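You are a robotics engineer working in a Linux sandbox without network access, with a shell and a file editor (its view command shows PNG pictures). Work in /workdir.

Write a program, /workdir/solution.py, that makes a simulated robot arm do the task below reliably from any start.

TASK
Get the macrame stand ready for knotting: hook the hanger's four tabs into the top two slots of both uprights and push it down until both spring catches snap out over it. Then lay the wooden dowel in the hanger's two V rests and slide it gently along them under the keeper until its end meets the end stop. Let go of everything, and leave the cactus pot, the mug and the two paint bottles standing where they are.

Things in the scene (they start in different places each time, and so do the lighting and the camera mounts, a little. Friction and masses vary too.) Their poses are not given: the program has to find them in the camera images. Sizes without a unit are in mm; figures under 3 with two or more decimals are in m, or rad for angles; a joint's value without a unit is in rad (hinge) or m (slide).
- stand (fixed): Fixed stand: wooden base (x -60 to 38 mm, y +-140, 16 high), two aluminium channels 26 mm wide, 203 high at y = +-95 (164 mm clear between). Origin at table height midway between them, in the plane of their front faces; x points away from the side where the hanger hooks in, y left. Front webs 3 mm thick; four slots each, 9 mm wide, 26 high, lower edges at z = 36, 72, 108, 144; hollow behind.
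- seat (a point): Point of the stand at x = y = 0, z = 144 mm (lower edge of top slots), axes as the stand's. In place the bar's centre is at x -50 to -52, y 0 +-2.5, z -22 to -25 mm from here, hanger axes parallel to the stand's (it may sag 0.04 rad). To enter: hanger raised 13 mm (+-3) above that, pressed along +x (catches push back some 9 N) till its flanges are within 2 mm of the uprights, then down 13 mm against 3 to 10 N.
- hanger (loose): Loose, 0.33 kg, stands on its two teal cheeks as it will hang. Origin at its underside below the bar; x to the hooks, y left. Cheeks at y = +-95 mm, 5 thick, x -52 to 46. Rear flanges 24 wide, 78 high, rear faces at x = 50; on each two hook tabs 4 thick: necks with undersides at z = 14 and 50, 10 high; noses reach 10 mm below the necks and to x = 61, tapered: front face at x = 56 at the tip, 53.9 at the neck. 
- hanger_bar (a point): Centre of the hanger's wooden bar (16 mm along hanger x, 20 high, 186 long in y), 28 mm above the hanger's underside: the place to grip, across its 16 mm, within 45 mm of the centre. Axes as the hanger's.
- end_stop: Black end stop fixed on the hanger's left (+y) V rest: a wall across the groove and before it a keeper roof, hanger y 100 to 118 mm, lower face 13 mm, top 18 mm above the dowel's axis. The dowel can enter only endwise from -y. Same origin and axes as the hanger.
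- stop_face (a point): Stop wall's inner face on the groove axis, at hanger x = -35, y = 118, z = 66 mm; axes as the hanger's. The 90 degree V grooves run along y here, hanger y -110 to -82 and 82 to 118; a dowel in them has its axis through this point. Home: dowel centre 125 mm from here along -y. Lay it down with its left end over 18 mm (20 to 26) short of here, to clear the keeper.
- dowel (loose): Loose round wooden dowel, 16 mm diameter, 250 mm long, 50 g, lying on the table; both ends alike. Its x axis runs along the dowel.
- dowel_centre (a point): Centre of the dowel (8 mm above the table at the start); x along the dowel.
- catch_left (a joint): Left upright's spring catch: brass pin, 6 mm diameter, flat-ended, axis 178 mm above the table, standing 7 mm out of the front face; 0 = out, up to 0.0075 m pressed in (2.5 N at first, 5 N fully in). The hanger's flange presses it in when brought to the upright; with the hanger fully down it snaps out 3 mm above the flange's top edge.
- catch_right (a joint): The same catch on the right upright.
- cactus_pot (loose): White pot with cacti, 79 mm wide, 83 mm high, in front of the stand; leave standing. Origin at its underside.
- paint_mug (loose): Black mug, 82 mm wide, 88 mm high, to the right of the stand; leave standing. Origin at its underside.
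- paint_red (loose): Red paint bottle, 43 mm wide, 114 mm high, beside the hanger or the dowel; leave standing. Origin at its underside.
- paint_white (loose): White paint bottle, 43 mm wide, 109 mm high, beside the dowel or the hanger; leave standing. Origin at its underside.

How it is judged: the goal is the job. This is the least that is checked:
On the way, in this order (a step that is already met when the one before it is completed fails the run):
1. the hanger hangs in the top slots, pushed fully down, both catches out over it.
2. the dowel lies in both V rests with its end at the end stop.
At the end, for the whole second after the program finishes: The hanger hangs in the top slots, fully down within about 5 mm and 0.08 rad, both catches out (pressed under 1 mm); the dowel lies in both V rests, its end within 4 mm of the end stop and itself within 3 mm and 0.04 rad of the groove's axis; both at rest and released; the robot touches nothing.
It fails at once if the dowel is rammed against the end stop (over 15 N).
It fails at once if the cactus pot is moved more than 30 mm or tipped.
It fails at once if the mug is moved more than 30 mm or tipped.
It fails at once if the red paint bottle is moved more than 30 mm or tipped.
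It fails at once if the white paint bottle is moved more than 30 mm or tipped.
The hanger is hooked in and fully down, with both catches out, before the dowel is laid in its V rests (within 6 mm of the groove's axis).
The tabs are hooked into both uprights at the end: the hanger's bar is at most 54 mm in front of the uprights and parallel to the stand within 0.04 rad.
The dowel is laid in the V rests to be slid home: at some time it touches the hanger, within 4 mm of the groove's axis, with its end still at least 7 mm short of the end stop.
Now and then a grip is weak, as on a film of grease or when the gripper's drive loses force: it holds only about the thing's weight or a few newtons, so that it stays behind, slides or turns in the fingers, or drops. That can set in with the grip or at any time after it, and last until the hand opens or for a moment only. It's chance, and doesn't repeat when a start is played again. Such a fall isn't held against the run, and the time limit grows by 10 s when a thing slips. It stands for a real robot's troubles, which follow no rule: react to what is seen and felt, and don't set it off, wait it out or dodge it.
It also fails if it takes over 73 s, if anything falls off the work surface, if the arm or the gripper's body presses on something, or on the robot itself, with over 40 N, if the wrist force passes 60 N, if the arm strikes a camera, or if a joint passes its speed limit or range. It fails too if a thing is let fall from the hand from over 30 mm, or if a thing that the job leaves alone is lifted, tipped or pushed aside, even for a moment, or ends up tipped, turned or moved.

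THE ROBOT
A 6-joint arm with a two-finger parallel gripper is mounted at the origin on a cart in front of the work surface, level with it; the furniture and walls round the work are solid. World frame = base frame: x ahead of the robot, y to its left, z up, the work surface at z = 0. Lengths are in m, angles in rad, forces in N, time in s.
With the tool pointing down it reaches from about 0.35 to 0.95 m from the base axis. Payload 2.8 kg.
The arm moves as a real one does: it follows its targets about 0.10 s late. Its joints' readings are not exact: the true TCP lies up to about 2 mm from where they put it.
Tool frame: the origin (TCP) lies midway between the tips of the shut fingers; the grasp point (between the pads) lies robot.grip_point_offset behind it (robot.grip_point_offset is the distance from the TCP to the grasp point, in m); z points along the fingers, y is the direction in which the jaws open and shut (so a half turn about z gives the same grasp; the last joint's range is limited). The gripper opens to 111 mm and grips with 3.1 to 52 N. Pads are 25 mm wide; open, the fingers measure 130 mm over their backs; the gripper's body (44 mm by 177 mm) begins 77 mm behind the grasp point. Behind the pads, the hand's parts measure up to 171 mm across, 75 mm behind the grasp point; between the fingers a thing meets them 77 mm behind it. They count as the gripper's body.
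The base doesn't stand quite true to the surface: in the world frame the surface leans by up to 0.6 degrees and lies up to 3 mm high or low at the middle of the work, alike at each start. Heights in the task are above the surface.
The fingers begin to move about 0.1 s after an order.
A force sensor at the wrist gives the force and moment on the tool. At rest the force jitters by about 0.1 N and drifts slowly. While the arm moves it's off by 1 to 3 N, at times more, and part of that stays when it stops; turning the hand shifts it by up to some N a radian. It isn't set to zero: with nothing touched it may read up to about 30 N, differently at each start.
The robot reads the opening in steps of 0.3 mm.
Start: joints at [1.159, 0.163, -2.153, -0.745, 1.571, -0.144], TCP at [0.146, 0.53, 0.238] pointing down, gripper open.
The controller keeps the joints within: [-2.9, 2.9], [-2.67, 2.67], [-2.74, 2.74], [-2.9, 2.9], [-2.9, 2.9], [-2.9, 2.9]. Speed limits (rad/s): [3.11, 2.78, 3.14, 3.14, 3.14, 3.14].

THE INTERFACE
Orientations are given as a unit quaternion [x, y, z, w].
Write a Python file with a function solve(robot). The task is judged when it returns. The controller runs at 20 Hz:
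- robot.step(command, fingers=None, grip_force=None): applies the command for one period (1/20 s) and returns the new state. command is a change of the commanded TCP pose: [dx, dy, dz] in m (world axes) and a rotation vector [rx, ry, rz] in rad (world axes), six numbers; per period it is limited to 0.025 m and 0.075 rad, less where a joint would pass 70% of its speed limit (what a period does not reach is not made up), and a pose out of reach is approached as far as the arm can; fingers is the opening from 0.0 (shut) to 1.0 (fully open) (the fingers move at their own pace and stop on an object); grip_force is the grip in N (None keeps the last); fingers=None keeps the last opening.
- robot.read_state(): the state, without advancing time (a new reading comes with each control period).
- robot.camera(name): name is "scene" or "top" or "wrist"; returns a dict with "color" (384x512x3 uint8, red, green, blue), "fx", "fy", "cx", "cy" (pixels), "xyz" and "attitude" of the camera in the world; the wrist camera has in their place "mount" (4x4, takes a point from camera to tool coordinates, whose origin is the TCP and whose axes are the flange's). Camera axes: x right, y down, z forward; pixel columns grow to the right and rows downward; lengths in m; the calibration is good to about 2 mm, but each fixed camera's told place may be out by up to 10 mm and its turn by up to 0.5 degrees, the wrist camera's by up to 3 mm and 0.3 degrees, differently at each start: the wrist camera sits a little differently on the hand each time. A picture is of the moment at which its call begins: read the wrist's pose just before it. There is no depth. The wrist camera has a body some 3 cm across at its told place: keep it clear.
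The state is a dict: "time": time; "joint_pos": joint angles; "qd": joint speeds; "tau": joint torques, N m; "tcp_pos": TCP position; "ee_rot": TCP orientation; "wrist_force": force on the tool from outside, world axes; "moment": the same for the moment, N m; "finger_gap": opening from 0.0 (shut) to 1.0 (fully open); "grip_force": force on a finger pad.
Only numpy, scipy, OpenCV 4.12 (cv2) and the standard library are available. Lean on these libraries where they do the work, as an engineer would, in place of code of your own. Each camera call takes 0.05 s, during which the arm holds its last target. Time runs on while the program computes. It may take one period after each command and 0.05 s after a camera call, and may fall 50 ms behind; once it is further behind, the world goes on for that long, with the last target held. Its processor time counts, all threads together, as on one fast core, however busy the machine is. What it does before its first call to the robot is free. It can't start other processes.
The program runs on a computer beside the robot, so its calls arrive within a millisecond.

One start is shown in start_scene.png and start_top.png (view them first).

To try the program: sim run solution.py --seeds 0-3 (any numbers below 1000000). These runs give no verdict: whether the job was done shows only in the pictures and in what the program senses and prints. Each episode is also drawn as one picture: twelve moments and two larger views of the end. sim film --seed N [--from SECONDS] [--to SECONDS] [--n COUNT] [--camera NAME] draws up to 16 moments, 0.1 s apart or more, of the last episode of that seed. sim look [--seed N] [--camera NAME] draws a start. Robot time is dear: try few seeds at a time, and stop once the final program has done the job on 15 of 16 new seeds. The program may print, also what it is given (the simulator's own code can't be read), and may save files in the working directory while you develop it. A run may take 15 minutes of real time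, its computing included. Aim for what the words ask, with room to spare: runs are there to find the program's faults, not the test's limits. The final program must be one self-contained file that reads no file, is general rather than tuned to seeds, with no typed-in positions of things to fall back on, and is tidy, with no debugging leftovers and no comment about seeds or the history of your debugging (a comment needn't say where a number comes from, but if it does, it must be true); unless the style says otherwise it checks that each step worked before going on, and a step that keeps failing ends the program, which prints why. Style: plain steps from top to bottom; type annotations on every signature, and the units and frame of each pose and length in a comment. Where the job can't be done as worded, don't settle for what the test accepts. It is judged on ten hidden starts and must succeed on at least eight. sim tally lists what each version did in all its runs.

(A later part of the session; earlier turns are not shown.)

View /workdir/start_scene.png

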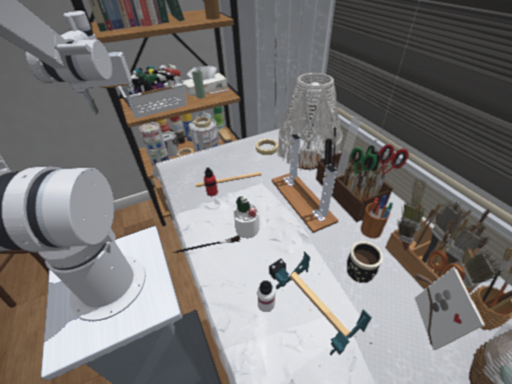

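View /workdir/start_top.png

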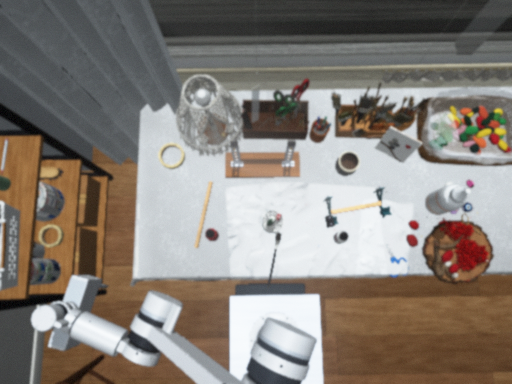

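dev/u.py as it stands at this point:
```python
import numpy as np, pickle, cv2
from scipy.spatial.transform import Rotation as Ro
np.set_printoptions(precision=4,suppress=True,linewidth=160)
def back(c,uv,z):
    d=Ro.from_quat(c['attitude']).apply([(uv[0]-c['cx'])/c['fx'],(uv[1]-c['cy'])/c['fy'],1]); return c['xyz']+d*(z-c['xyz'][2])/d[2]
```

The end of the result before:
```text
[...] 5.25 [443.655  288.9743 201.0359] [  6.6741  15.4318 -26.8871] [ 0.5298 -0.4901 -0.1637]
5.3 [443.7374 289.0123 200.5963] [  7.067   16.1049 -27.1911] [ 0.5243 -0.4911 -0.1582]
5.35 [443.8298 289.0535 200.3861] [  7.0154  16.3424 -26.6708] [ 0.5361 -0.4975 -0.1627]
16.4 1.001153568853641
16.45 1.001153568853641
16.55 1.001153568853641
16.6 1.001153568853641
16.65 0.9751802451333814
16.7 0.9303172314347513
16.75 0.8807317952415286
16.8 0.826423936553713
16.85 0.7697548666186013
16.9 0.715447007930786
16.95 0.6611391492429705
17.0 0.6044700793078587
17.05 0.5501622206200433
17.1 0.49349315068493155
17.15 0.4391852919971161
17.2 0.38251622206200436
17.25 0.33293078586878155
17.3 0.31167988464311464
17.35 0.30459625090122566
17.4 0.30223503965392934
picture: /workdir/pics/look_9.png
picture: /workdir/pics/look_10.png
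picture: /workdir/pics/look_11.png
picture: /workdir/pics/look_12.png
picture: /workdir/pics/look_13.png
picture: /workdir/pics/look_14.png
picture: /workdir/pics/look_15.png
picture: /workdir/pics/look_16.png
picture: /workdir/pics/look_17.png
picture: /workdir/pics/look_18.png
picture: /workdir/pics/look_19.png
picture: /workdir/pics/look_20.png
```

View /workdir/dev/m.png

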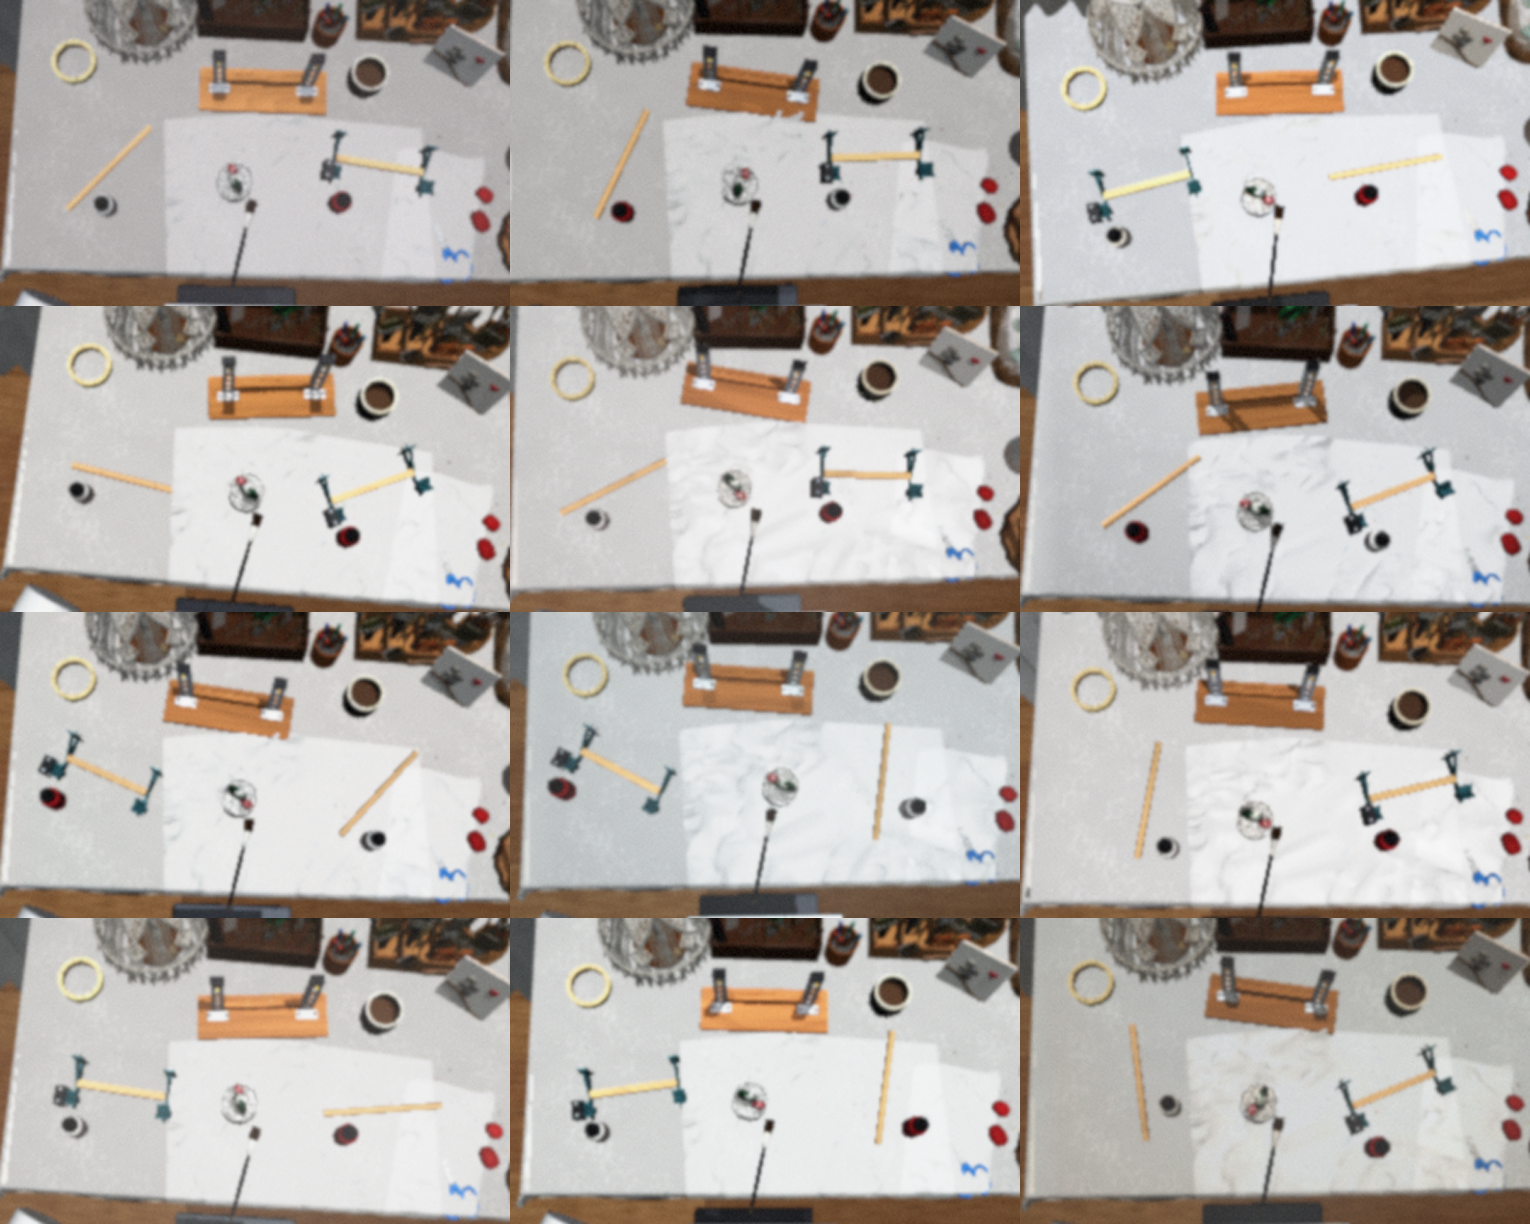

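```bash
cd /workdir/dev; cat > vis.py <<'E'
from dataclasses import dataclass
import cv2
import numpy as np
from scipy.spatial.transform import Rotation

Array = np.ndarray
MM = 1e-3
PLAIN, WARM, DARK, HIDDEN = range(4)

def pose(xyz=(0,0,0), rotvec=(0,0,0)):
    T = np.eye(4); T[:3,:3] = Rotation.from_rotvec(rotvec).as_matrix(); T[:3,3] = xyz
    return T
def apply(T, p): return np.asarray(p) @ T[:3,:3].T + T[:3,3]
inv=np.linalg.inv

@dataclass
class Box:
    frame: Array
    half: Array
    shade: int
    edges: bool = True

def box(x, y, z, shade, pitch=0.0, edges=True):
    lim = np.sort([x, y, z]) * MM
    return Box(pose(lim.mean(1), (0, pitch, 0)), np.ptp(lim, axis=1) / 2, shade, edges)

HP=dict(beam=20,post=8,vx=7.2,vz=59.,vl=10.5,vt=2.,kx=17,wall=123,dx=21,dz=45,dl=32,dt=5,dp=.8,fl=12,ft=78,kt=84,kb=55,bar=92.5,bw=8,ck=2.5)
def hanger_model(**kw):
    p=type('P',(),{**HP,**kw})
    parts = [box((-p.bw,p.bw),(-p.bar,p.bar),(18,38),WARM),
             box((-35-p.kx,-35+p.kx),(100,118),(79,p.kt),DARK),
             box((-35-p.kx,-35+p.kx),(118,p.wall),(p.kb,p.kt),DARK)]
    for s,rest in ((1,(82,118)),(-1,(-110,-82))):
        ch=(s*95-p.ck,s*95+p.ck)
        parts += [box((-52,46),ch,(0,p.beam),DARK), box((46,50),(s*95-p.fl,s*95+p.fl),(0,p.ft),DARK),
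                  box((-35-p.post,-35+p.post),ch,(p.beam,54),DARK),
                  box((p.dx-p.dl,p.dx+p.dl),ch,(p.dz-p.dt,p.dz+p.dt),DARK,-p.dp)]
        for k in (1,-1):
            parts.append(box((-35+k*p.vx-p.vl,-35+k*p.vx+p.vl),rest,(p.vz-p.vt,p.vz+p.vt),DARK,-k*np.pi/4))
    return parts
SP=dict(x0=-60,x1=38,y=140,px0=-17,px1=0,py=22,pz=18,cx0=-.5,cx1=22,cy=13.5,cz0=203,cz1=207,pin=2.7,pinx=-7,pinz=178,rz=36)
def stand_model(**kw):
    p=type('P',(),{**SP,**kw})
    parts=[box((p.x0,p.x1),(-p.y,p.y),(0,16),WARM),box((5,18),(-82,82),(16,p.rz),WARM,edges=False)]
    for y in (95,-95):
        parts+=[box((p.px0,p.px1),(y-p.py,y+p.py),(16,p.pz),PLAIN),box((0,21),(y-13,y+13),(16,p.cz0),PLAIN),
                box((p.cx0,p.cx1),(y-p.cy,y+p.cy),(p.cz0,p.cz1),DARK),box((p.pinx,0),(y-p.pin,y+p.pin),(p.pinz-p.pin,p.pinz+p.pin),WARM)]
    return parts

class View:
    def __init__(self, shot, state=None):
        self.rgb = shot["color"].astype(np.float32)
        self.focal = np.array([shot["fx"], shot["fy"]]); self.centre = np.array([shot["cx"], shot["cy"]])
        self.hand=[]
        if state is None:
            self.camera = pose(shot["xyz"], Rotation.from_quat(shot["attitude"]).as_rotvec())
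        else:
            self.tool = pose(state["tcp_pos"], Rotation.from_quat(state["ee_rot"]).as_rotvec())
            self.camera = self.tool @ shot["mount"]
            g=state["finger_gap"]*55.5
            hand=[box((-25,27),(-150,150),(-130,-86),HIDDEN)]
            for s in (1,-1):
                hand+=[box((-15,15),(s*(g-3),s*(g+14)),(-90,3),HIDDEN),box((-18,18),(s*(g-3),s*(g+45)),(-90,-55),HIDDEN)]
            self.hand=[Box(self.tool@b.frame,b.half,HIDDEN) for b in hand]
        self.channel = {WARM: self.rgb[...,0]-self.rgb[...,2], DARK: -self.rgb[...,0]}
    def project(self, p):
        q = apply(inv(self.camera), p)
        return q[...,:2]/q[...,2:]*self.focal+self.centre
    def rays(self, px):
        d=(px-self.centre)/self.focal
        return np.concatenate([d,np.ones_like(d[...,:1])],-1)@self.camera[:3,:3].T

def cast(view, boxes, px):
    """shade and depth of the first box behind each pixel"""
    rays=view.rays(px); depth=np.full(len(px),np.inf); shade=np.full(len(px),PLAIN)
    for b in boxes:
        R=b.frame[:3,:3]; o=(view.camera[:3,3]-b.frame[:3,3])@R; k=1/(R.T@rays.T+1e-12)
        mid=-o[:,None]*k; span=b.half[:,None]*np.abs(k)
        near=(mid-span).max(0); hit=(near<(mid+span).min(0))&(near<depth)&(near>0)
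        depth[hit]=near[hit]; shade[hit]=b.shade
    return shade,depth

def edge_samples(model):
    pts,dirs=[],[]
    for b in model:
        if not b.edges: continue
        for a in range(3):
            n=int(np.clip(b.half[a]/0.0015,2,24)); 
            for s1 in (-1,1):
                for s2 in (-1,1):
                    p=np.zeros((n,3)); p[:,a]=np.linspace(-1,1,n+2)[1:-1]; p[:,(a+1)%3]=s1; p[:,(a+2)%3]=s2
                    pts.append(apply(b.frame,p*b.half)); dirs.append(np.tile(b.frame[:3,a],(n,1)))
    return np.vstack(pts),np.vstack(dirs)

def outline(view, model, T, samples):
    pts,dirs=samples
    w=apply(T,pts); px=view.project(w); t=view.project(apply(T,pts+dirs*MM))-px
    ln=np.linalg.norm(t,axis=1); n=t[:,::-1]*[1,-1]/(ln[:,None]+1e-9)
    boxes=[Box(T@b.frame,b.half,b.shade) for b in model]+view.hand
    sh,dp=cast(view,boxes,np.vstack([px+.05*n,px-.05*n,px+2.5*n,px-2.5*n])); sh=sh.reshape(4,-1); dp=dp.reshape(4,-1)
    z=apply(inv(view.camera),w)[:,2]
    ok=(sh[0]!=sh[1])&(sh[0]==sh[2])&(sh[1]==sh[3])&(sh<HIDDEN).all(0)&(np.abs(dp[:2].min(0)-z)<2*MM)&(px>4).all(1)&(px<[507,379]).all(1)&(ln>.2)
    ch=np.where((sh[:2]==WARM).any(0),WARM,DARK)
    n=n*np.where(sh[0]==ch,1,-1)[:,None]
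    return pts[ok],n[ok],ch[ok]

def find_edges(view, px, n, ch, reach):
    steps=np.arange(-reach-1.5,reach+1.6,.5)
    tang=n[:,::-1]*[1,-1]
    prof=0
    for side in (-1,0,1):
        g=((px+side*tang)[:,None]+steps[:,None]*n[:,None]).astype(np.float32)
        prof=prof+np.where((ch==WARM)[:,None],*(cv2.remap(view.channel[c],g,None,cv2.INTER_LINEAR,borderMode=cv2.BORDER_REPLICATE) for c in (WARM,DARK)))/3
    grad=prof[:,4:]-prof[:,:-4]; s=steps[2:-2]
    i=1+np.argmax((grad*np.exp(-.5*(s/reach)**2))[:,1:-1],1); r=np.arange(len(i))
    a,b,c=grad[r,i-1],grad[r,i],grad[r,i+1]
    off=s[i]+.5*np.clip(.5*(a-c)/np.minimum(a-2*b+c,-1e-6),-1,1)
    return off,b>np.where(ch==WARM,10,14)

from scipy.optimize import least_squares
def fit(model, views, guess, spread=(.02,.02,.02,.01,.01,.1), reaches=(10,6,3,2)):
    samples=edge_samples(model); x=np.zeros(6)
    for reach in reaches:
        T=guess@pose(x[:3],x[3:]); obs=[]; total=0
        for v in views:
            p,n,ch=outline(v,model,T,samples); px=v.project(apply(T,p))
            off,ok=find_edges(v,px,n,ch,reach); total+=len(p)
            obs.append((v,p[ok],n[ok],(px+off[:,None]*n)[ok]))
        def miss(x):
            T=guess@pose(x[:3],x[3:])
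            return np.concatenate([((v.project(apply(T,p))-q)*n).sum(1) for v,p,n,q in obs]+[x/spread])
        x=least_squares(miss,x,loss="cauchy",f_scale=reach/4,x_scale=spread,max_nfev=8).x
    r=miss(x)[:-6]
    fit.obs=obs; fit.r=r
    return guess@pose(x[:3],x[3:]),np.sum(np.abs(r)<1)/max(total,1)

def draw(v,model,T,f=3):
    im=cv2.resize((255*(v.rgb[...,::-1]/255)**.7).astype('uint8'),None,fx=f,fy=f,interpolation=cv2.INTER_CUBIC)
    p,n,ch=outline(v,model,T,edge_samples(model)); px=v.project(apply(T,p))
    for q,c in zip(px,ch): cv2.circle(im,tuple(((q+.5)*f*16-8).astype(int)),20,(255,0,0) if c==WARM else (0,0,255),-1,cv2.LINE_AA,4)
    return im
def show(T): return np.r_[T[:3,3]*1e3,Rotation.from_matrix(T[:3,:3]).as_euler('xyz')]
E
cat > t1.py <<'E'
from u import *; from vis import *; import time
sh,l=pickle.load(open('p1.pkl','rb')); V=[View(c,s) for s,c in sh]
H=pose((.444,.289,0),(0,0,.218)); S=pose((.637,-.035,0),(0,0,-.19))
hm,sm=hanger_model(),stand_model()
for i in range(5):
    t=time.time(); T,q=fit(hm,[V[i]],H,reaches=(20,12,6,3,2)); print(i,show(T),q,time.time()-t)
T,q=fit(hm,V[:5],H,reaches=(20,12,6,3,2)); print(show(T),q); H=T
for i in range(5,11):
    T,q=fit(sm,[V[i]],S,reaches=(20,12,6,3,2)); print(i,show(T),q)
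S,q=fit(sm,V[5:11],S,reaches=(20,12,6,3,2)); print(show(S),q)
pickle.dump((H,S),open('HS.pkl','wb'))
cv2.imwrite('m.png',np.hstack([draw(V[1],hm,H,4)[:1400,600:1500],draw(V[10],sm,S,4)[:1400,1000:1700]]))
E
python3 t1.py
```

View /workdir/dev/m.png

```text
0 [438.686  291.6231   3.5173   0.0014  -0.0021   0.2348] 0.7814814814814814 0.08601236343383789
1 [439.242  291.1748   7.3951   0.0069  -0.0049   0.2336] 0.6868327402135231 0.06875920295715332
2 [439.5438 292.1168   2.707    0.0167  -0.0044   0.2252] 0.7083333333333334 0.0670475959777832
3 [439.3691 291.5669   3.4259   0.0029   0.0011   0.2311] 0.7375415282392026 0.06438136100769043
4 [438.958  292.4469   5.9495   0.0024  -0.0063   0.2345] 0.7104072398190046 0.05948185920715332
[439.2962 292.022    4.7948   0.0137  -0.0048   0.2325] 0.6682242990654206
5 [632.3401 -29.7208  -2.0838   0.0054   0.0083  -0.1922] 0.5
6 [631.9616 -30.6653  -2.5221   0.0014   0.0058  -0.1907] 0.5905511811023622
7 [631.9306 -31.0921  -2.6941   0.002    0.0026  -0.1889] 0.5534883720930233
8 [632.1385 -30.2547  -0.9224   0.0071   0.0086  -0.1863] 0.5170731707317073
9 [634.3215 -30.164   -4.5002   0.0047   0.0314  -0.1886] 0.5986394557823129
10 [631.8362 -29.9701  -1.7222   0.0062   0.0107  -0.1896] 0.5892116182572614
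[632.275  -30.4654  -2.1289   0.0035   0.0064  -0.1976] 0.5223179326546593
```

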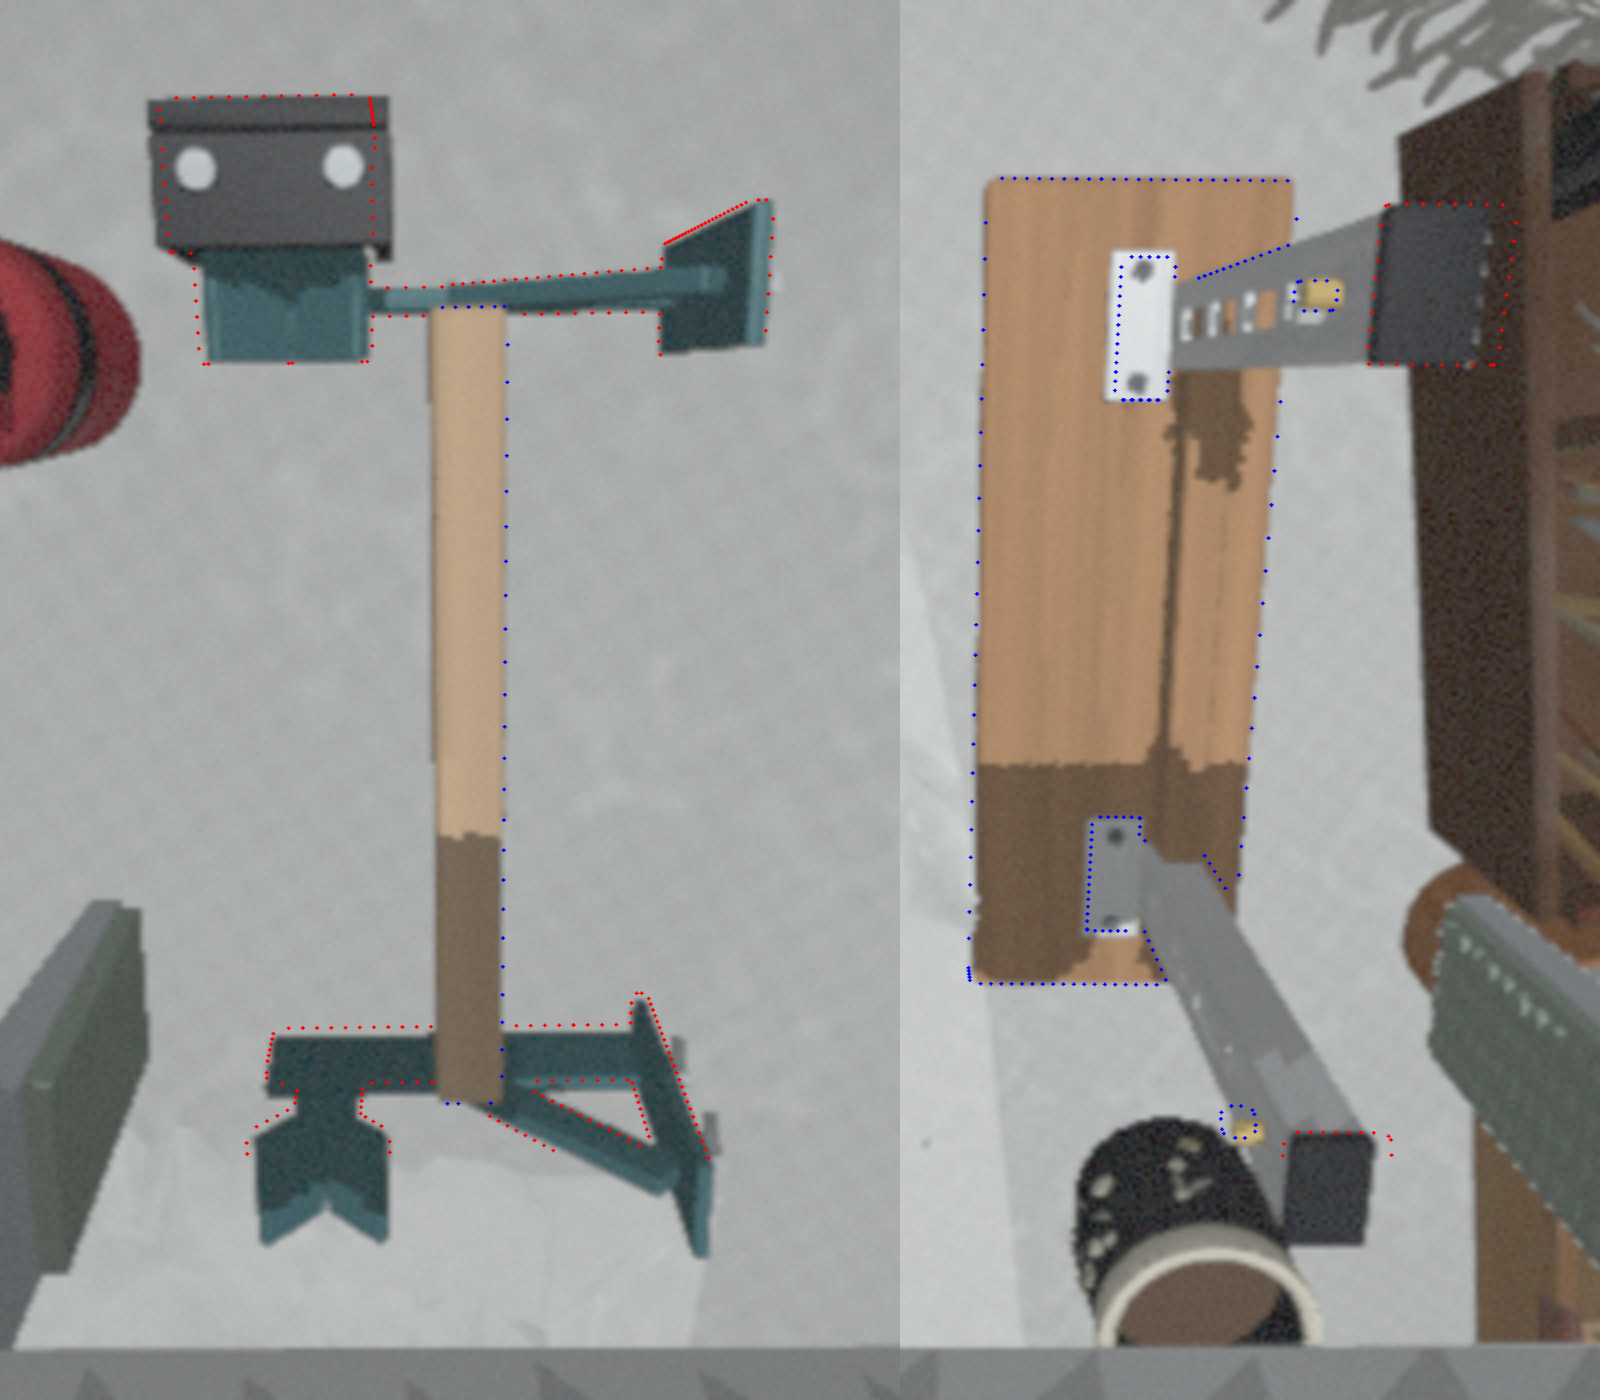

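```bash
cd /workdir/dev; sed -i 's/hand=\[box((-25,27),(-150,150),(-130,-86),HIDDEN)\]/hand=[]/; s/\[507,379\]/[507,328]/; s/\.05\*n/.01*n/g' vis.py
python3 - <<'E'
s=open('vis.py').read()
s=s.replace("n=int(np.clip(b.half[a]/0.0015,2,24)); ","n=int(np.clip(b.half[a]/0.0015,2,24)) if counts is None else next(counts); used.append(n)")
s=s.replace("def edge_samples(model):\n","def edge_samples(model,counts=None):\n    used=edge_samples.used=[]\n")
s=s.replace("    return pts[ok],n[ok],ch[ok]","    outline.idx=np.nonzero(ok)[0]\n    return pts[ok],n[ok],ch[ok]")
s=s.replace("(16,p.cz0),PLAIN)","(16,p.cz0),PLAIN)").replace("box((0,21),","box((0,p.ud),").replace("rz=36)","rz=36,ud=18)")
open('vis.py','w').write(s)
E
cat > cal.py <<'E'
from u import *; from vis import *; import vis
def cal(mk,P,free,V,Ts,reaches=(6,4,3,2,2),lens=True):
    P=dict(P); L=np.zeros(2); Ts=list(Ts)
    for reach in reaches:
        m=mk(**P); sm=edge_samples(m); cnt=edge_samples.used; obs=[]
        for v,T in zip(V,Ts):
            p,n,ch=outline(v,m,T,sm); idx=outline.idx; px=v.project(apply(T,p)); off,ok=find_edges(v,px,n,ch,reach)
            obs.append((idx[ok],n[ok],(px+off[:,None]*n)[ok]))
        def miss(x):
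            Q={**P,**{k:P[k]+x[i]*(.02 if k=='dp' else 1) for i,k in enumerate(free)}}; pts=edge_samples(mk(**Q),iter(cnt))[0]; r=[]
            l=x[len(free):][:2]*.01; y=x[len(free)+2:].reshape(-1,6)
            for v,T,(idx,n,q),d in zip(V,Ts,obs,y):
                u=v.project(apply(T@pose(d[:3]*1e-3,d[3:]*.005),pts[idx]))-v.centre
                u=u*(1+l[0]+l[1]*((u/v.focal)**2).sum(1,keepdims=True))+v.centre
                r.append(((u-q)*n).sum(1))
            return np.concatenate(r+[x*.1,l*[300,0 if lens else 1e4]])
        x=least_squares(miss,np.zeros(len(free)+2+6*len(V)),loss='cauchy',f_scale=reach/4,max_nfev=8).x
        for i,k in enumerate(free): P[k]+=x[i]*(.02 if k=='dp' else 1)
        Ts=[T@pose(d[:3]*1e-3,d[3:]*.005) for T,d in zip(Ts,x[len(free)+2:].reshape(-1,6))]
        print('lens',x[len(free):][:2]*.01,np.median(abs(miss(x))))
    print({k:round(float(v),2) for k,v in P.items()})
    for T in Ts: print(show(T))
    return P,Ts
if __name__=='__main__':
    sh,l=pickle.load(open('p1.pkl','rb')); V=[View(c,s) for s,c in sh]; H,S=pickle.load(open('HS.pkl','rb'))
    H[2,3]=0
    P,Ts=cal(hanger_model,{**HP,'kx':20,'vl':9},'beam post vx vz vl kx wall dx dz dt dp kb'.split(),V[:5],[fit(hanger_model(kx=20,vl=9),[v],H)[0] for v in V[:5]])
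    a=draw(V[1],hanger_model(**P),Ts[1],4)[:1400,600:1500]
    k=dict(cx1=18,px0=-19,py=23)
    P,Ts=cal(stand_model,{**SP,**k},'px0 py cx0 cx1 cy cz0 cz1 pin ud'.split(),V[5:11],[fit(stand_model(**k),[v],S)[0] for v in V[5:11]])
    cv2.imwrite('m.png',np.hstack([a,draw(V[10],stand_model(**P),Ts[5],4)[:1400,1000:1700]]))
E
python3 cal.py
```

View /workdir/dev/m.png

```text
lens [0.0299 0.0079] 1.2602461559213973
lens [ 0.0316 -0.0002] 0.4337057711132343
lens [ 0.0293 -0.0302] 0.4689859900335015
lens [ 0.0249 -0.0214] 0.28683804570195104
lens [ 0.0242 -0.0144] 0.31070234842765343
{'beam': 21.92, 'post': 7.19, 'vx': 4.22, 'vz': 54.26, 'vl': 13.57, 'vt': 2.0, 'kx': 19.94, 'wall': 118.96, 'dx': 20.17, 'dz': 40.92, 'dl': 32.0, 'dt': 4.82, 'dp': 0.77, 'fl': 12.0, 'ft': 78.0, 'kt': 84.0, 'kb': 55.48, 'bar': 92.5, 'bw': 8.0, 'ck': 2.5}
[439.5133 289.4567  -2.6573   0.0003  -0.0027   0.2324]
[439.9743 289.9466   0.0403   0.0022  -0.0025   0.2322]
[440.2376 290.4287   1.3971   0.0064  -0.0041   0.2317]
[439.8539 289.7275  -1.3636   0.0013  -0.0045   0.232 ]
[440.0881 288.585   -2.9951  -0.0099  -0.008    0.2361]
lens [-0.0189 -0.0255] 2.2193838021439323
lens [-0.0213 -0.0166] 0.3633443936813161
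lens [-0.0229 -0.0027] 0.28033702432723145
lens [-0.0203 -0.0007] 0.2763685218716115
lens [-0.0202  0.0003] 0.25087162543267005
{'x0': -60.0, 'x1': 38.0, 'y': 140.0, 'px0': -21.12, 'px1': 0.0, 'py': 23.42, 'pz': 18.0, 'cx0': -1.94, 'cx1': 16.48, 'cy': 13.94, 'cz0': 198.82, 'cz1': 202.35, 'pin': 1.87, 'pinx': -7.0, 'pinz': 178.0, 'rz': 36.0, 'ud': 15.9}
[635.1377 -27.4179   7.6512   0.0128   0.0129  -0.1876]
[629.6931 -27.4087   6.8501   0.0068   0.0103  -0.1862]
[628.1232 -27.9781   5.9227   0.0014   0.0072  -0.1888]
[634.4748 -28.1684   7.9772   0.012    0.0072  -0.1874]
[634.3095 -29.0755   7.7566   0.0126   0.0009  -0.1877]
[633.603  -27.4801   9.2406   0.0118   0.0086  -0.1863]
```

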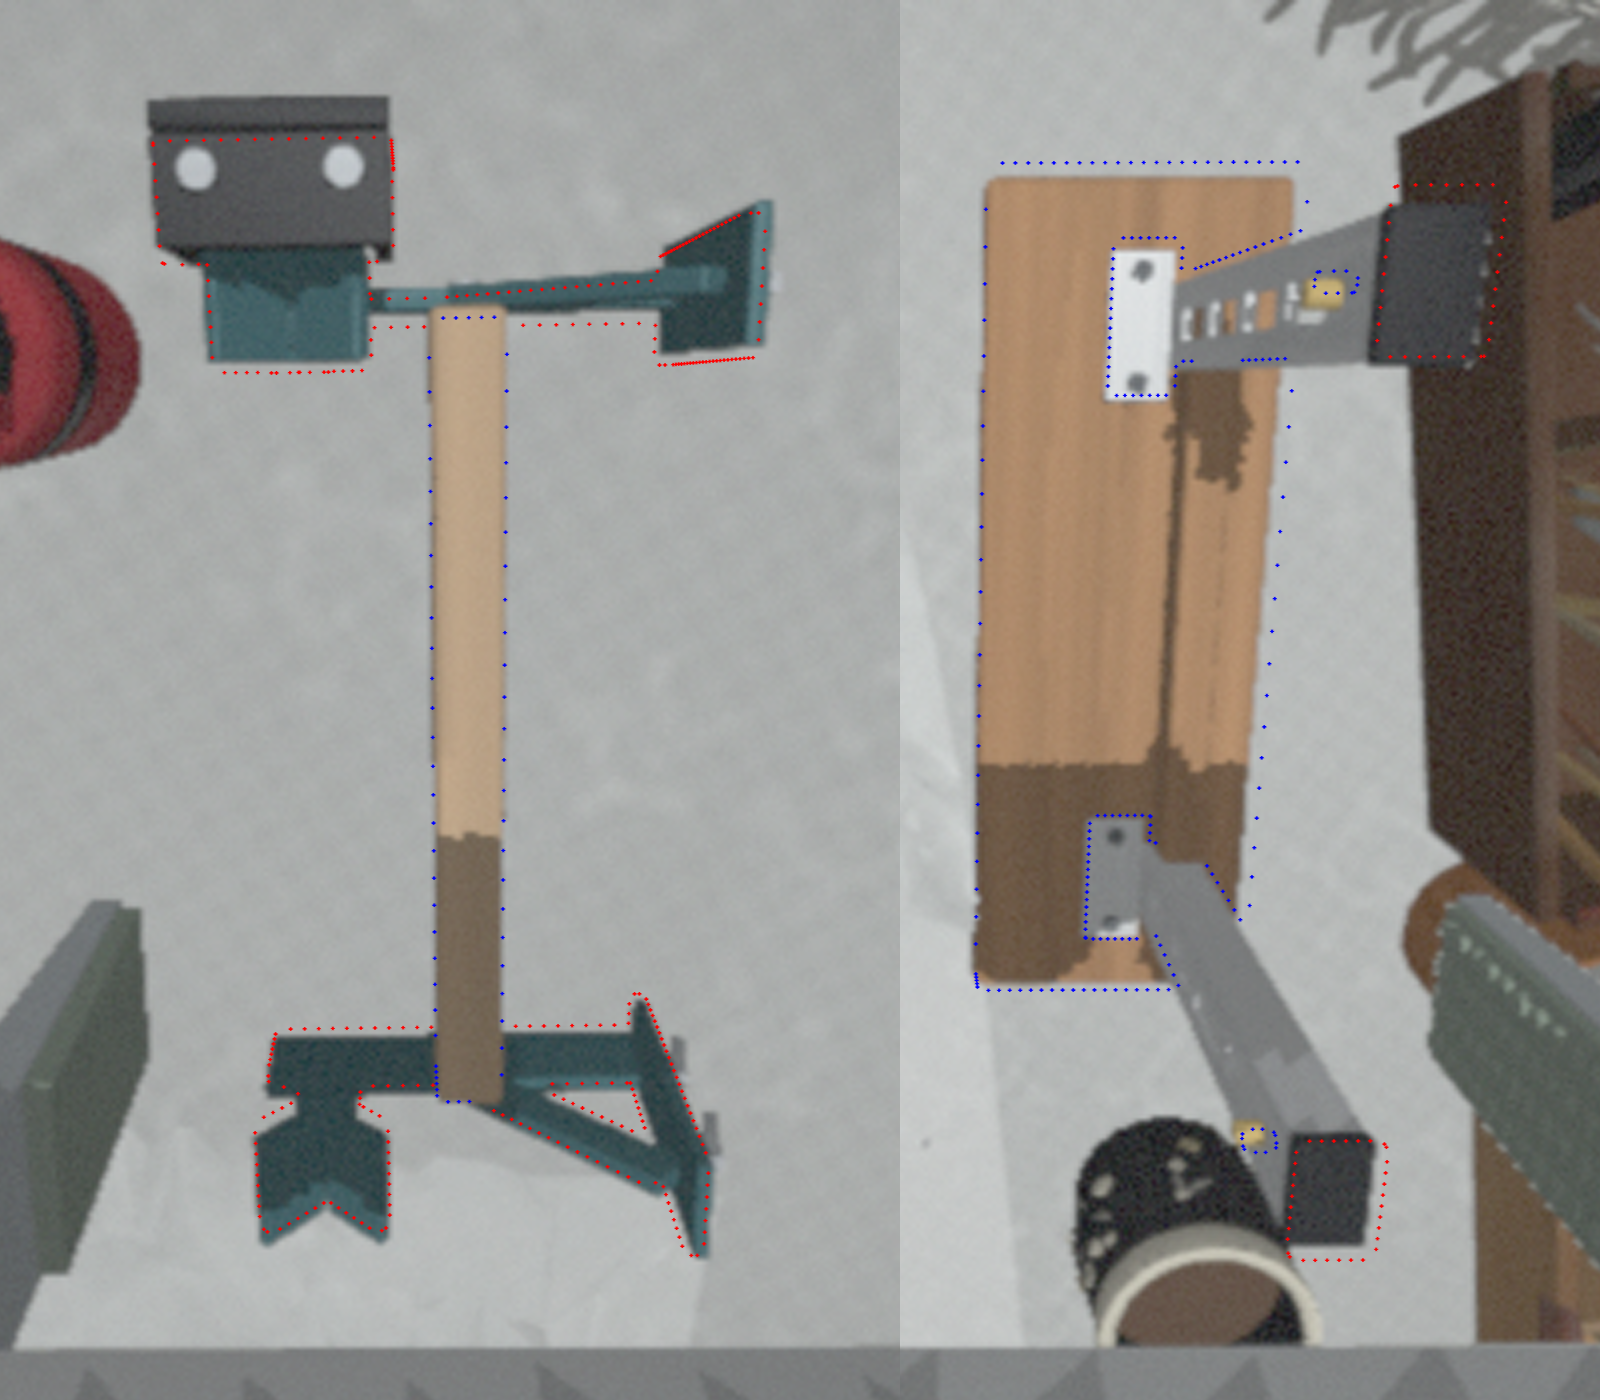

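```bash
cd /workdir/dev; python3 - <<'E'
s=open('vis.py').read()
s=s.replace("return np.concatenate([((v.project(apply(T,p))-q)*n).sum(1) for v,p,n,q in obs]+[x/spread])","return np.r_[soft(np.concatenate([((v.project(apply(T,p))-q)*n).sum(1) for v,p,n,q in obs]),reach/4),x/spread]")
s=s.replace('loss="cauchy",f_scale=reach/4,','').replace("np.abs(r)<1)","np.abs(r)<soft(1,reach/4))")
s=s.replace("def fit(","def soft(r,c): return np.sign(r)*c*np.sqrt(np.log1p((r/c)**2))\ndef fit(")
open('vis.py','w').write(s)
E
cat > cal.py <<'E'
from u import *; from vis import *; import vis
def cal(groups,reaches=(6,4,3,3,2,2),lens=1):
    # groups: [mk,P,free,V,T]
    n=sum(len(g[2])+6+6*len(g[3]) for g in groups)+8; x=np.zeros(n)
    for g in groups:
        for v in g[3]: v.base=v.camera.copy(); v.f0=v.focal.copy()
    def setx(x):
        M=pose(x[:3]*.002,x[3:6]*.004); i=8; out=[]
        for mk,P,free,V,T in groups:
            Q={**P,**{k:P[k]+x[i+j]*(.1 if k=='dp' else 5) for j,k in enumerate(free)}}; i+=len(free)
            out.append((Q,T@pose(x[i:i+3]*.02,x[i+3:i+6]*.05))); i+=6
            for v in V:
                v.camera=v.base@M@pose(x[i:i+3]*.0001,x[i+3:i+6]*.0003); i+=6; v.focal=v.f0*(1+x[6]*.005*lens)
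        return out
    for reach in reaches:
        O=[]
        for g,(Q,T) in zip(groups,setx(x)):
            m=g[0](**Q); sm=edge_samples(m); cnt=edge_samples.used; obs=[]
            for v in g[3]:
                p,nn,ch=outline(v,m,T,sm); idx=outline.idx; px=v.project(apply(T,p)); off,ok=find_edges(v,px,nn,ch,reach)
                obs.append((idx[ok],nn[ok],(px+off[:,None]*nn)[ok]))
            O.append((cnt,obs))
        def miss(x):
            r=[]
            for g,(Q,T),(cnt,obs) in zip(groups,setx(x),O):
                pts=edge_samples(g[0](**Q),iter(cnt))[0]
                for v,(idx,nn,q) in zip(g[3],obs):
                    u=v.project(apply(T,pts[idx]))-v.centre
                    u=u*(1+x[7]*.01*((u/v.focal)**2).sum(1,keepdims=True))+v.centre
                    r.append(((u-q)*nn).sum(1))
            return np.r_[soft(np.concatenate(r),reach/4),x]
        x=least_squares(miss,x,max_nfev=6).x
        print('mount',x[:3]*2,x[3:6]*.004,'f',x[6]*.005,'k1',x[7]*.01,np.median(abs(miss(x)[:-n])))
    out=setx(x)
    for Q,T in out: print({k:round(float(v),2) for k,v in Q.items()},show(T))
    return out
if __name__=='__main__':
    sh,l=pickle.load(open('p1.pkl','rb')); V=[View(c,s) for s,c in sh]; H,S=pickle.load(open('HS.pkl','rb'))
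    H=pose((.4398,.291,.002),(0,0,.232)); S=pose((.632,-.030,0),(0,0,-.188))
    (P,H),(Q,S)=cal([[hanger_model,{**HP,'kx':20,'vl':12,'vx':5,'vz':57,'beam':22,'post':7,'dz':42},'beam post vx vz vl kx wall dx dz dt dp kb vt'.split(),V[:5],H],
     [stand_model,{**SP,**dict(cx1=17,px0=-20,py=23,cx0=-1)},'px0 py cx0 cx1 cy cz0 cz1 pin ud'.split(),V[5:11],S]])
    cv2.imwrite('m.png',np.hstack([draw(V[1],hanger_model(**P),H,4)[:1400,600:1500],draw(V[10],stand_model(**Q),S,4)[:1400,1000:1700]]))
E
time python3 cal.py
```

View /workdir/dev/m.png

```text
mount [ 0.5699 -0.2305  1.0674] [-0.0028  0.0025  0.0062] f -0.0017766358039616 k1 -0.0032883725643507687 0.44230612227293076
mount [ 0.8701 -0.413   1.6919] [-0.0031  0.0026  0.0061] f -0.0029703676147583543 k1 -0.006002319544770152 0.39666765152748096
mount [ 1.2384 -0.3479  1.4474] [-0.003   0.0028  0.006 ] f -0.0029340898109061564 k1 -0.004982159017432629 0.36658118179850363
mount [ 1.3008 -0.331   1.3831] [-0.003   0.0028  0.0059] f -0.002706475557901441 k1 -0.004838171729882367 0.37697816789363725
mount [ 1.7686 -0.2538  1.0593] [-0.003   0.0028  0.0056] f -0.0025129496328703217 k1 -0.0036823261399930004 0.3312630169610373
mount [ 1.8539 -0.2729  1.1211] [-0.003   0.0028  0.0056] f -0.00262907544478964 k1 -0.003934080945688644 0.340161164245815
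{'beam': 22.82, 'post': 7.11, 'vx': 5.57, 'vz': 55.81, 'vl': 11.95, 'vt': 1.52, 'kx': 19.73, 'wall': 122.49, 'dx': 20.46, 'dz': 40.85, 'dl': 32.0, 'dt': 4.67, 'dp': 0.76, 'fl': 12.0, 'ft': 78.0, 'kt': 84.0, 'kb': 54.84, 'bar': 92.5, 'bw': 8.0, 'ck': 2.5} [442.5768 291.3601   6.2026  -0.0017  -0.0066   0.2282]
{'x0': -60.0, 'x1': 38.0, 'y': 140.0, 'px0': -20.68, 'px1': 0.0, 'py': 23.39, 'pz': 18.0, 'cx0': -2.4, 'cx1': 15.17, 'cy': 13.53, 'cz0': 201.24, 'cz1': 205.4, 'pin': 2.65, 'pinx': -7.0, 'pinz': 178.0, 'rz': 36.0, 'ud': 15.43} [636.4173 -32.2776  -0.2158   0.0025   0.0097  -0.1947]

real	0m38.450s
user	0m50.219s
sys	0m0.300s
```

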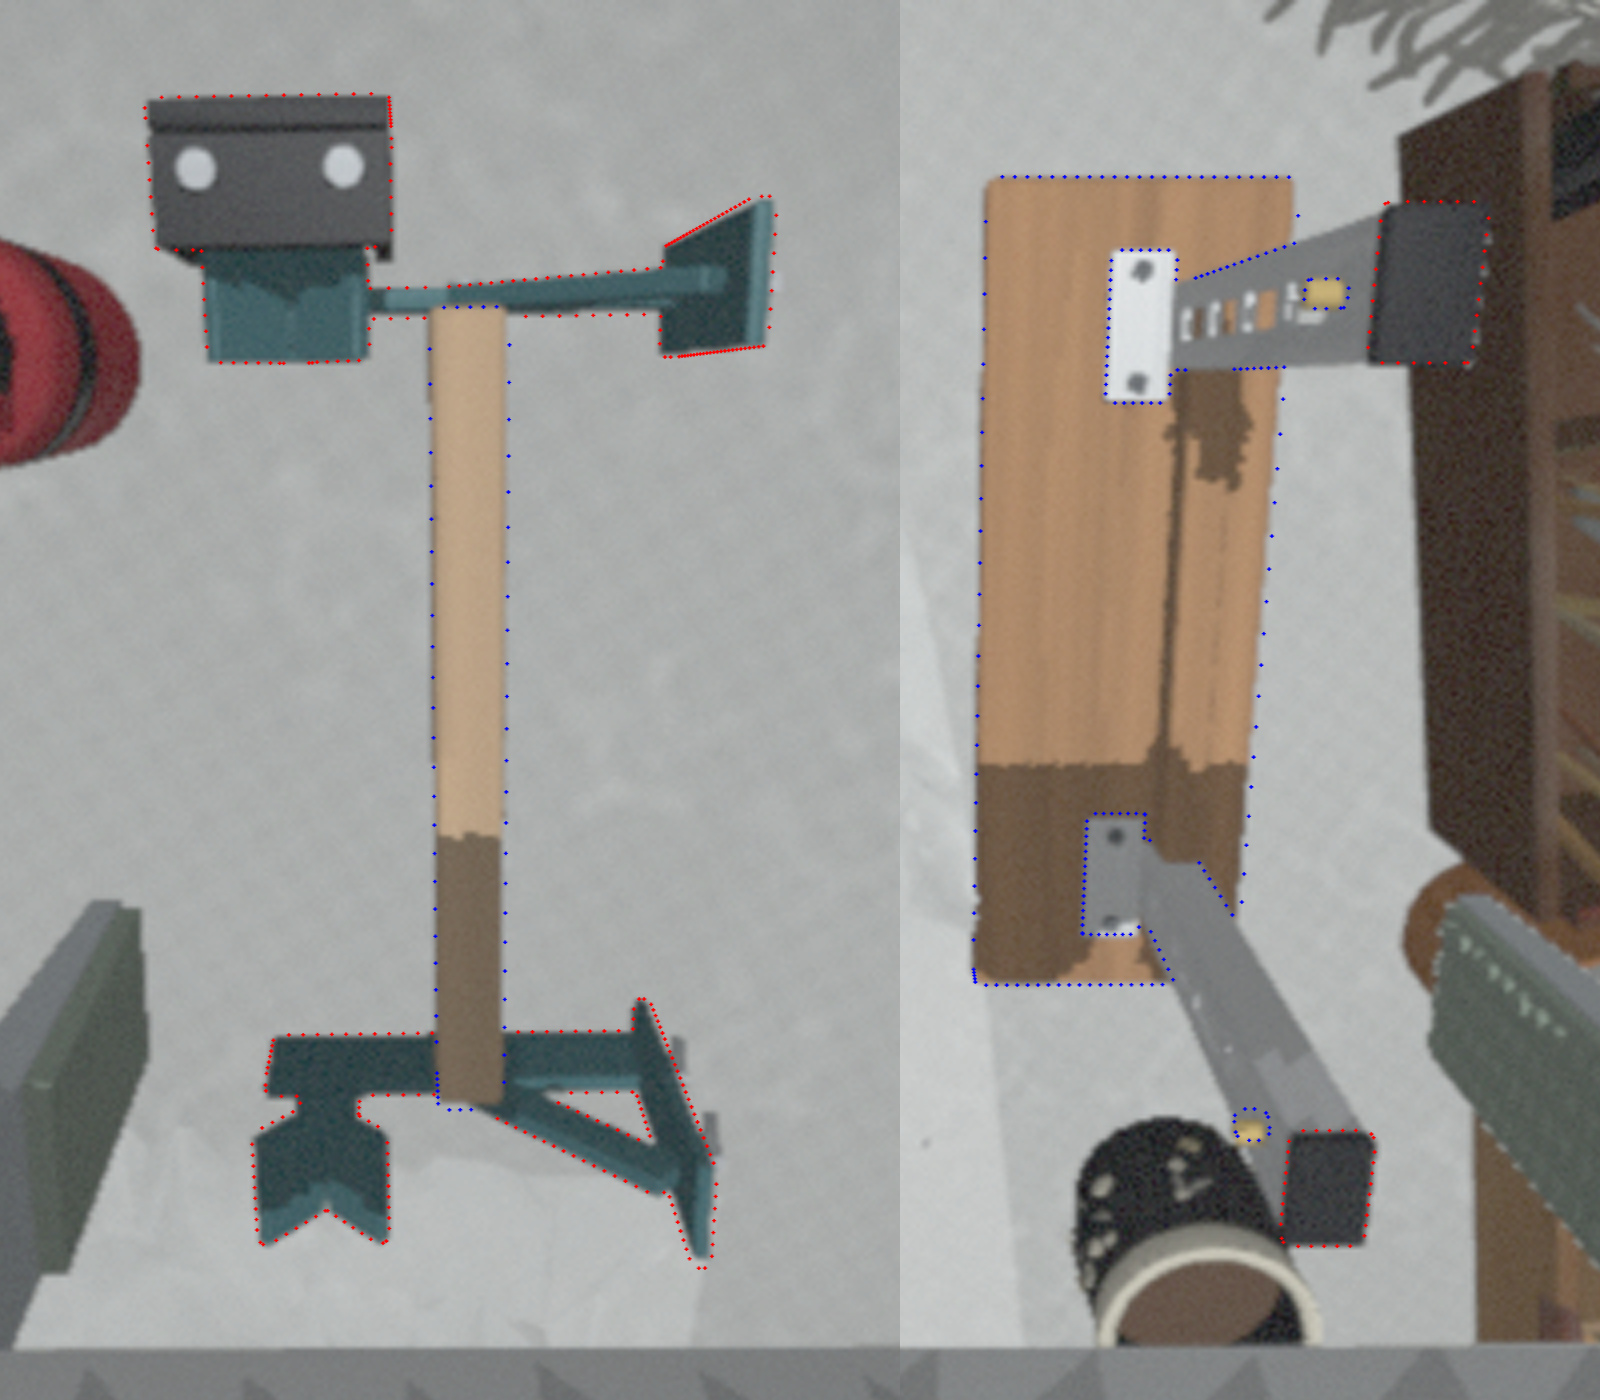

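```bash
cd /workdir/dev; python3 - <<'E'
s=open('vis.py').read()
s=s.replace("self.channel = {WARM: self.rgb[...,0]-self.rgb[...,2], DARK: -self.rgb[...,0]}","lin=(self.rgb/128)**GAMMA*128/GAMMA; self.channel = {WARM: lin[...,0]-lin[...,2], DARK: -lin[...,0]}")
s=s.replace("MM = 1e-3","MM = 1e-3\nimport os; GAMMA=float(os.environ.get('G',2.2))").replace("b>np.where(ch==WARM,10,14)","b>np.where(ch==WARM,6,8)")
open('vis.py','w').write(s)
s=open('cal.py').read()
s=s.replace("for g in groups)+8","for g in groups)+10").replace("i=8;","i=10;").replace("(px+off[:,None]*nn)[ok]))","(px+off[:,None]*nn)[ok],ch[ok]))").replace("(idx,nn,q) in","(idx,nn,q,ch) in").replace("r.append(((u-q)*nn).sum(1))","r.append(((u-q)*nn).sum(1)+np.where(ch==WARM,x[8],x[9]))").replace("'k1',","'bias',x[8:10],'k1',")
s=s.replace("reaches=(6,4,3,3,2,2)","reaches=(5,3,2,2)").replace("'m.png'","f'm{GAMMA}.png'")
open('cal.py','w').write(s)
E
export OMP_NUM_THREADS=1; G=1 python3 cal.py > a.txt & G=2.2 python3 cal.py >b.txt; wait; cat a.txt b.txt; python3 -c "
from u import *
sh,l=pickle.load(open('p1.pkl','rb'));im=sh[2][1]['color']
print(im[45,370:392]);print(im[150,255:292].T);print(im[20,150:166].T)"
```

```text
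mount [ 0.7132 -0.1117  0.5331] [-0.0034  0.0031  0.0062] f 0.0004192568818638162 bias [0.7628 0.6343] k1 0.002008276971895634 0.24370700315381047
mount [ 0.9029 -0.2171  0.8963] [-0.0038  0.0032  0.0062] f -1.8933481226863076e-05 bias [0.7571 0.6521] k1 -4.45846177786304e-05 0.22770548886845304
mount [ 0.86   -0.2009  0.805 ] [-0.0038  0.0034  0.006 ] f -9.856909340666962e-05 bias [0.7593 0.6618] k1 0.0013275958663675467 0.2250668214534461
mount [ 0.9172 -0.1796  0.7336] [-0.0038  0.0033  0.0062] f 0.00023174195567004927 bias [0.7591 0.6619] k1 0.0012703610752581483 0.22768356638169135
{'beam': 24.51, 'post': 7.74, 'vx': 3.87, 'vz': 54.59, 'vl': 14.59, 'vt': 2.02, 'kx': 20.14, 'wall': 123.03, 'dx': 20.9, 'dz': 42.12, 'dl': 32.0, 'dt': 5.87, 'dp': 0.76, 'fl': 12.0, 'ft': 78.0, 'kt': 84.0, 'kb': 55.0, 'bar': 92.5, 'bw': 8.0, 'ck': 2.5} [441.2625 290.7769   5.8349   0.0042   0.0056   0.2285]
{'x0': -60.0, 'x1': 38.0, 'y': 140.0, 'px0': -19.44, 'px1': 0.0, 'py': 22.51, 'pz': 18.0, 'cx0': -1.89, 'cx1': 16.36, 'cy': 13.94, 'cz0': 199.24, 'cz1': 204.07, 'pin': 3.08, 'pinx': -7.0, 'pinz': 178.0, 'rz': 36.0, 'ud': 15.29} [634.7378 -32.6014   0.8597   0.0035   0.0096  -0.1947]
mount [ 0.1493 -0.1889  0.7455] [-0.0033  0.0032  0.0062] f 0.0005520026339524679 bias [0.6862 0.3169] k1 0.004468477877213816 0.248229664729891
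mount [ 0.5874 -0.2033  0.7544] [-0.0033  0.0033  0.0063] f 0.00039166123310642806 bias [0.6557 0.3479] k1 0.0036558426152131845 0.22427652446023455
mount [ 0.6324 -0.1777  0.6629] [-0.0034  0.0033  0.0063] f 0.00047508682179827976 bias [0.6409 0.3571] k1 0.004176185438200651 0.22124086417189137
mount [ 0.66   -0.197   0.7317] [-0.0033  0.0033  0.0064] f 0.0003032087702415221 bias [0.6438 0.356 ] k1 0.003975450575922417 0.22075619843380423
{'beam': 24.74, 'post': 7.69, 'vx': 4.14, 'vz': 55.47, 'vl': 14.13, 'vt': 2.05, 'kx': 20.06, 'wall': 122.95, 'dx': 20.95, 'dz': 42.48, 'dl': 32.0, 'dt': 5.88, 'dp': 0.76, 'fl': 12.0, 'ft': 78.0, 'kt': 84.0, 'kb': 55.0, 'bar': 92.5, 'bw': 8.0, 'ck': 2.5} [441.0516 290.9263   5.3643   0.0047   0.0038   0.2279]
{'x0': -60.0, 'x1': 38.0, 'y': 140.0, 'px0': -19.27, 'px1': 0.0, 'py': 22.45, 'pz': 18.0, 'cx0': -1.87, 'cx1': 16.65, 'cy': 13.84, 'cz0': 199.23, 'cz1': 203.81, 'pin': 2.87, 'pinx': -7.0, 'pinz': 178.0, 'rz': 36.0, 'ud': 15.24} [634.4556 -32.386    0.6589   0.0034   0.0096  -0.1947]
[[ 29  41  42]
 [ 26  38  42]
 [ 29  42  42]
 [ 20  37  38]
 [ 27  40  41]
 [ 23  36  38]
 [ 24  38  40]
 [ 25  40  44]
 [ 40  61  66]
 [ 54  85  90]
 [ 66  97 102]
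 [ 63  95 100]
 [ 53  85  92]
 [ 54  83  89]
 [ 54  81  84]
 [106 114 115]
 [139 142 140]
 [142 145 143]
 [136 141 141]
 [141 145 143]
 [140 144 142]
 [143 147 144]]
[[153 156 154 153 149 126 112 140 152 162 167 169 170 173 171 174 172 171 169 168 168 166 164 168 166 165 164 165 157 141 138 150 148 149 149 150 150]
 [156 160 158 154 152 123  97 115 125 133 137 140 139 144 140 143 141 142 138 139 138 136 136 139 137 137 134 135 129 116 128 152 152 154 153 154 153]
 [156 158 156 154 152 121  79  89  95 103 105 108 107 111 107 110 109 108 106 105 106 104 106 107 105 105 104 105  99  93 119 148 150 152 152 152 153]]
[[137 140 140 143 142 144 142 138 108  56  47  45  49  45  45  44]
 [142 142 142 145 146 146 147 143 110  54  46  45  48  46  45  45]
 [140 141 142 145 144 144 145 141 108  57  48  47  50  48  46  46]]
```

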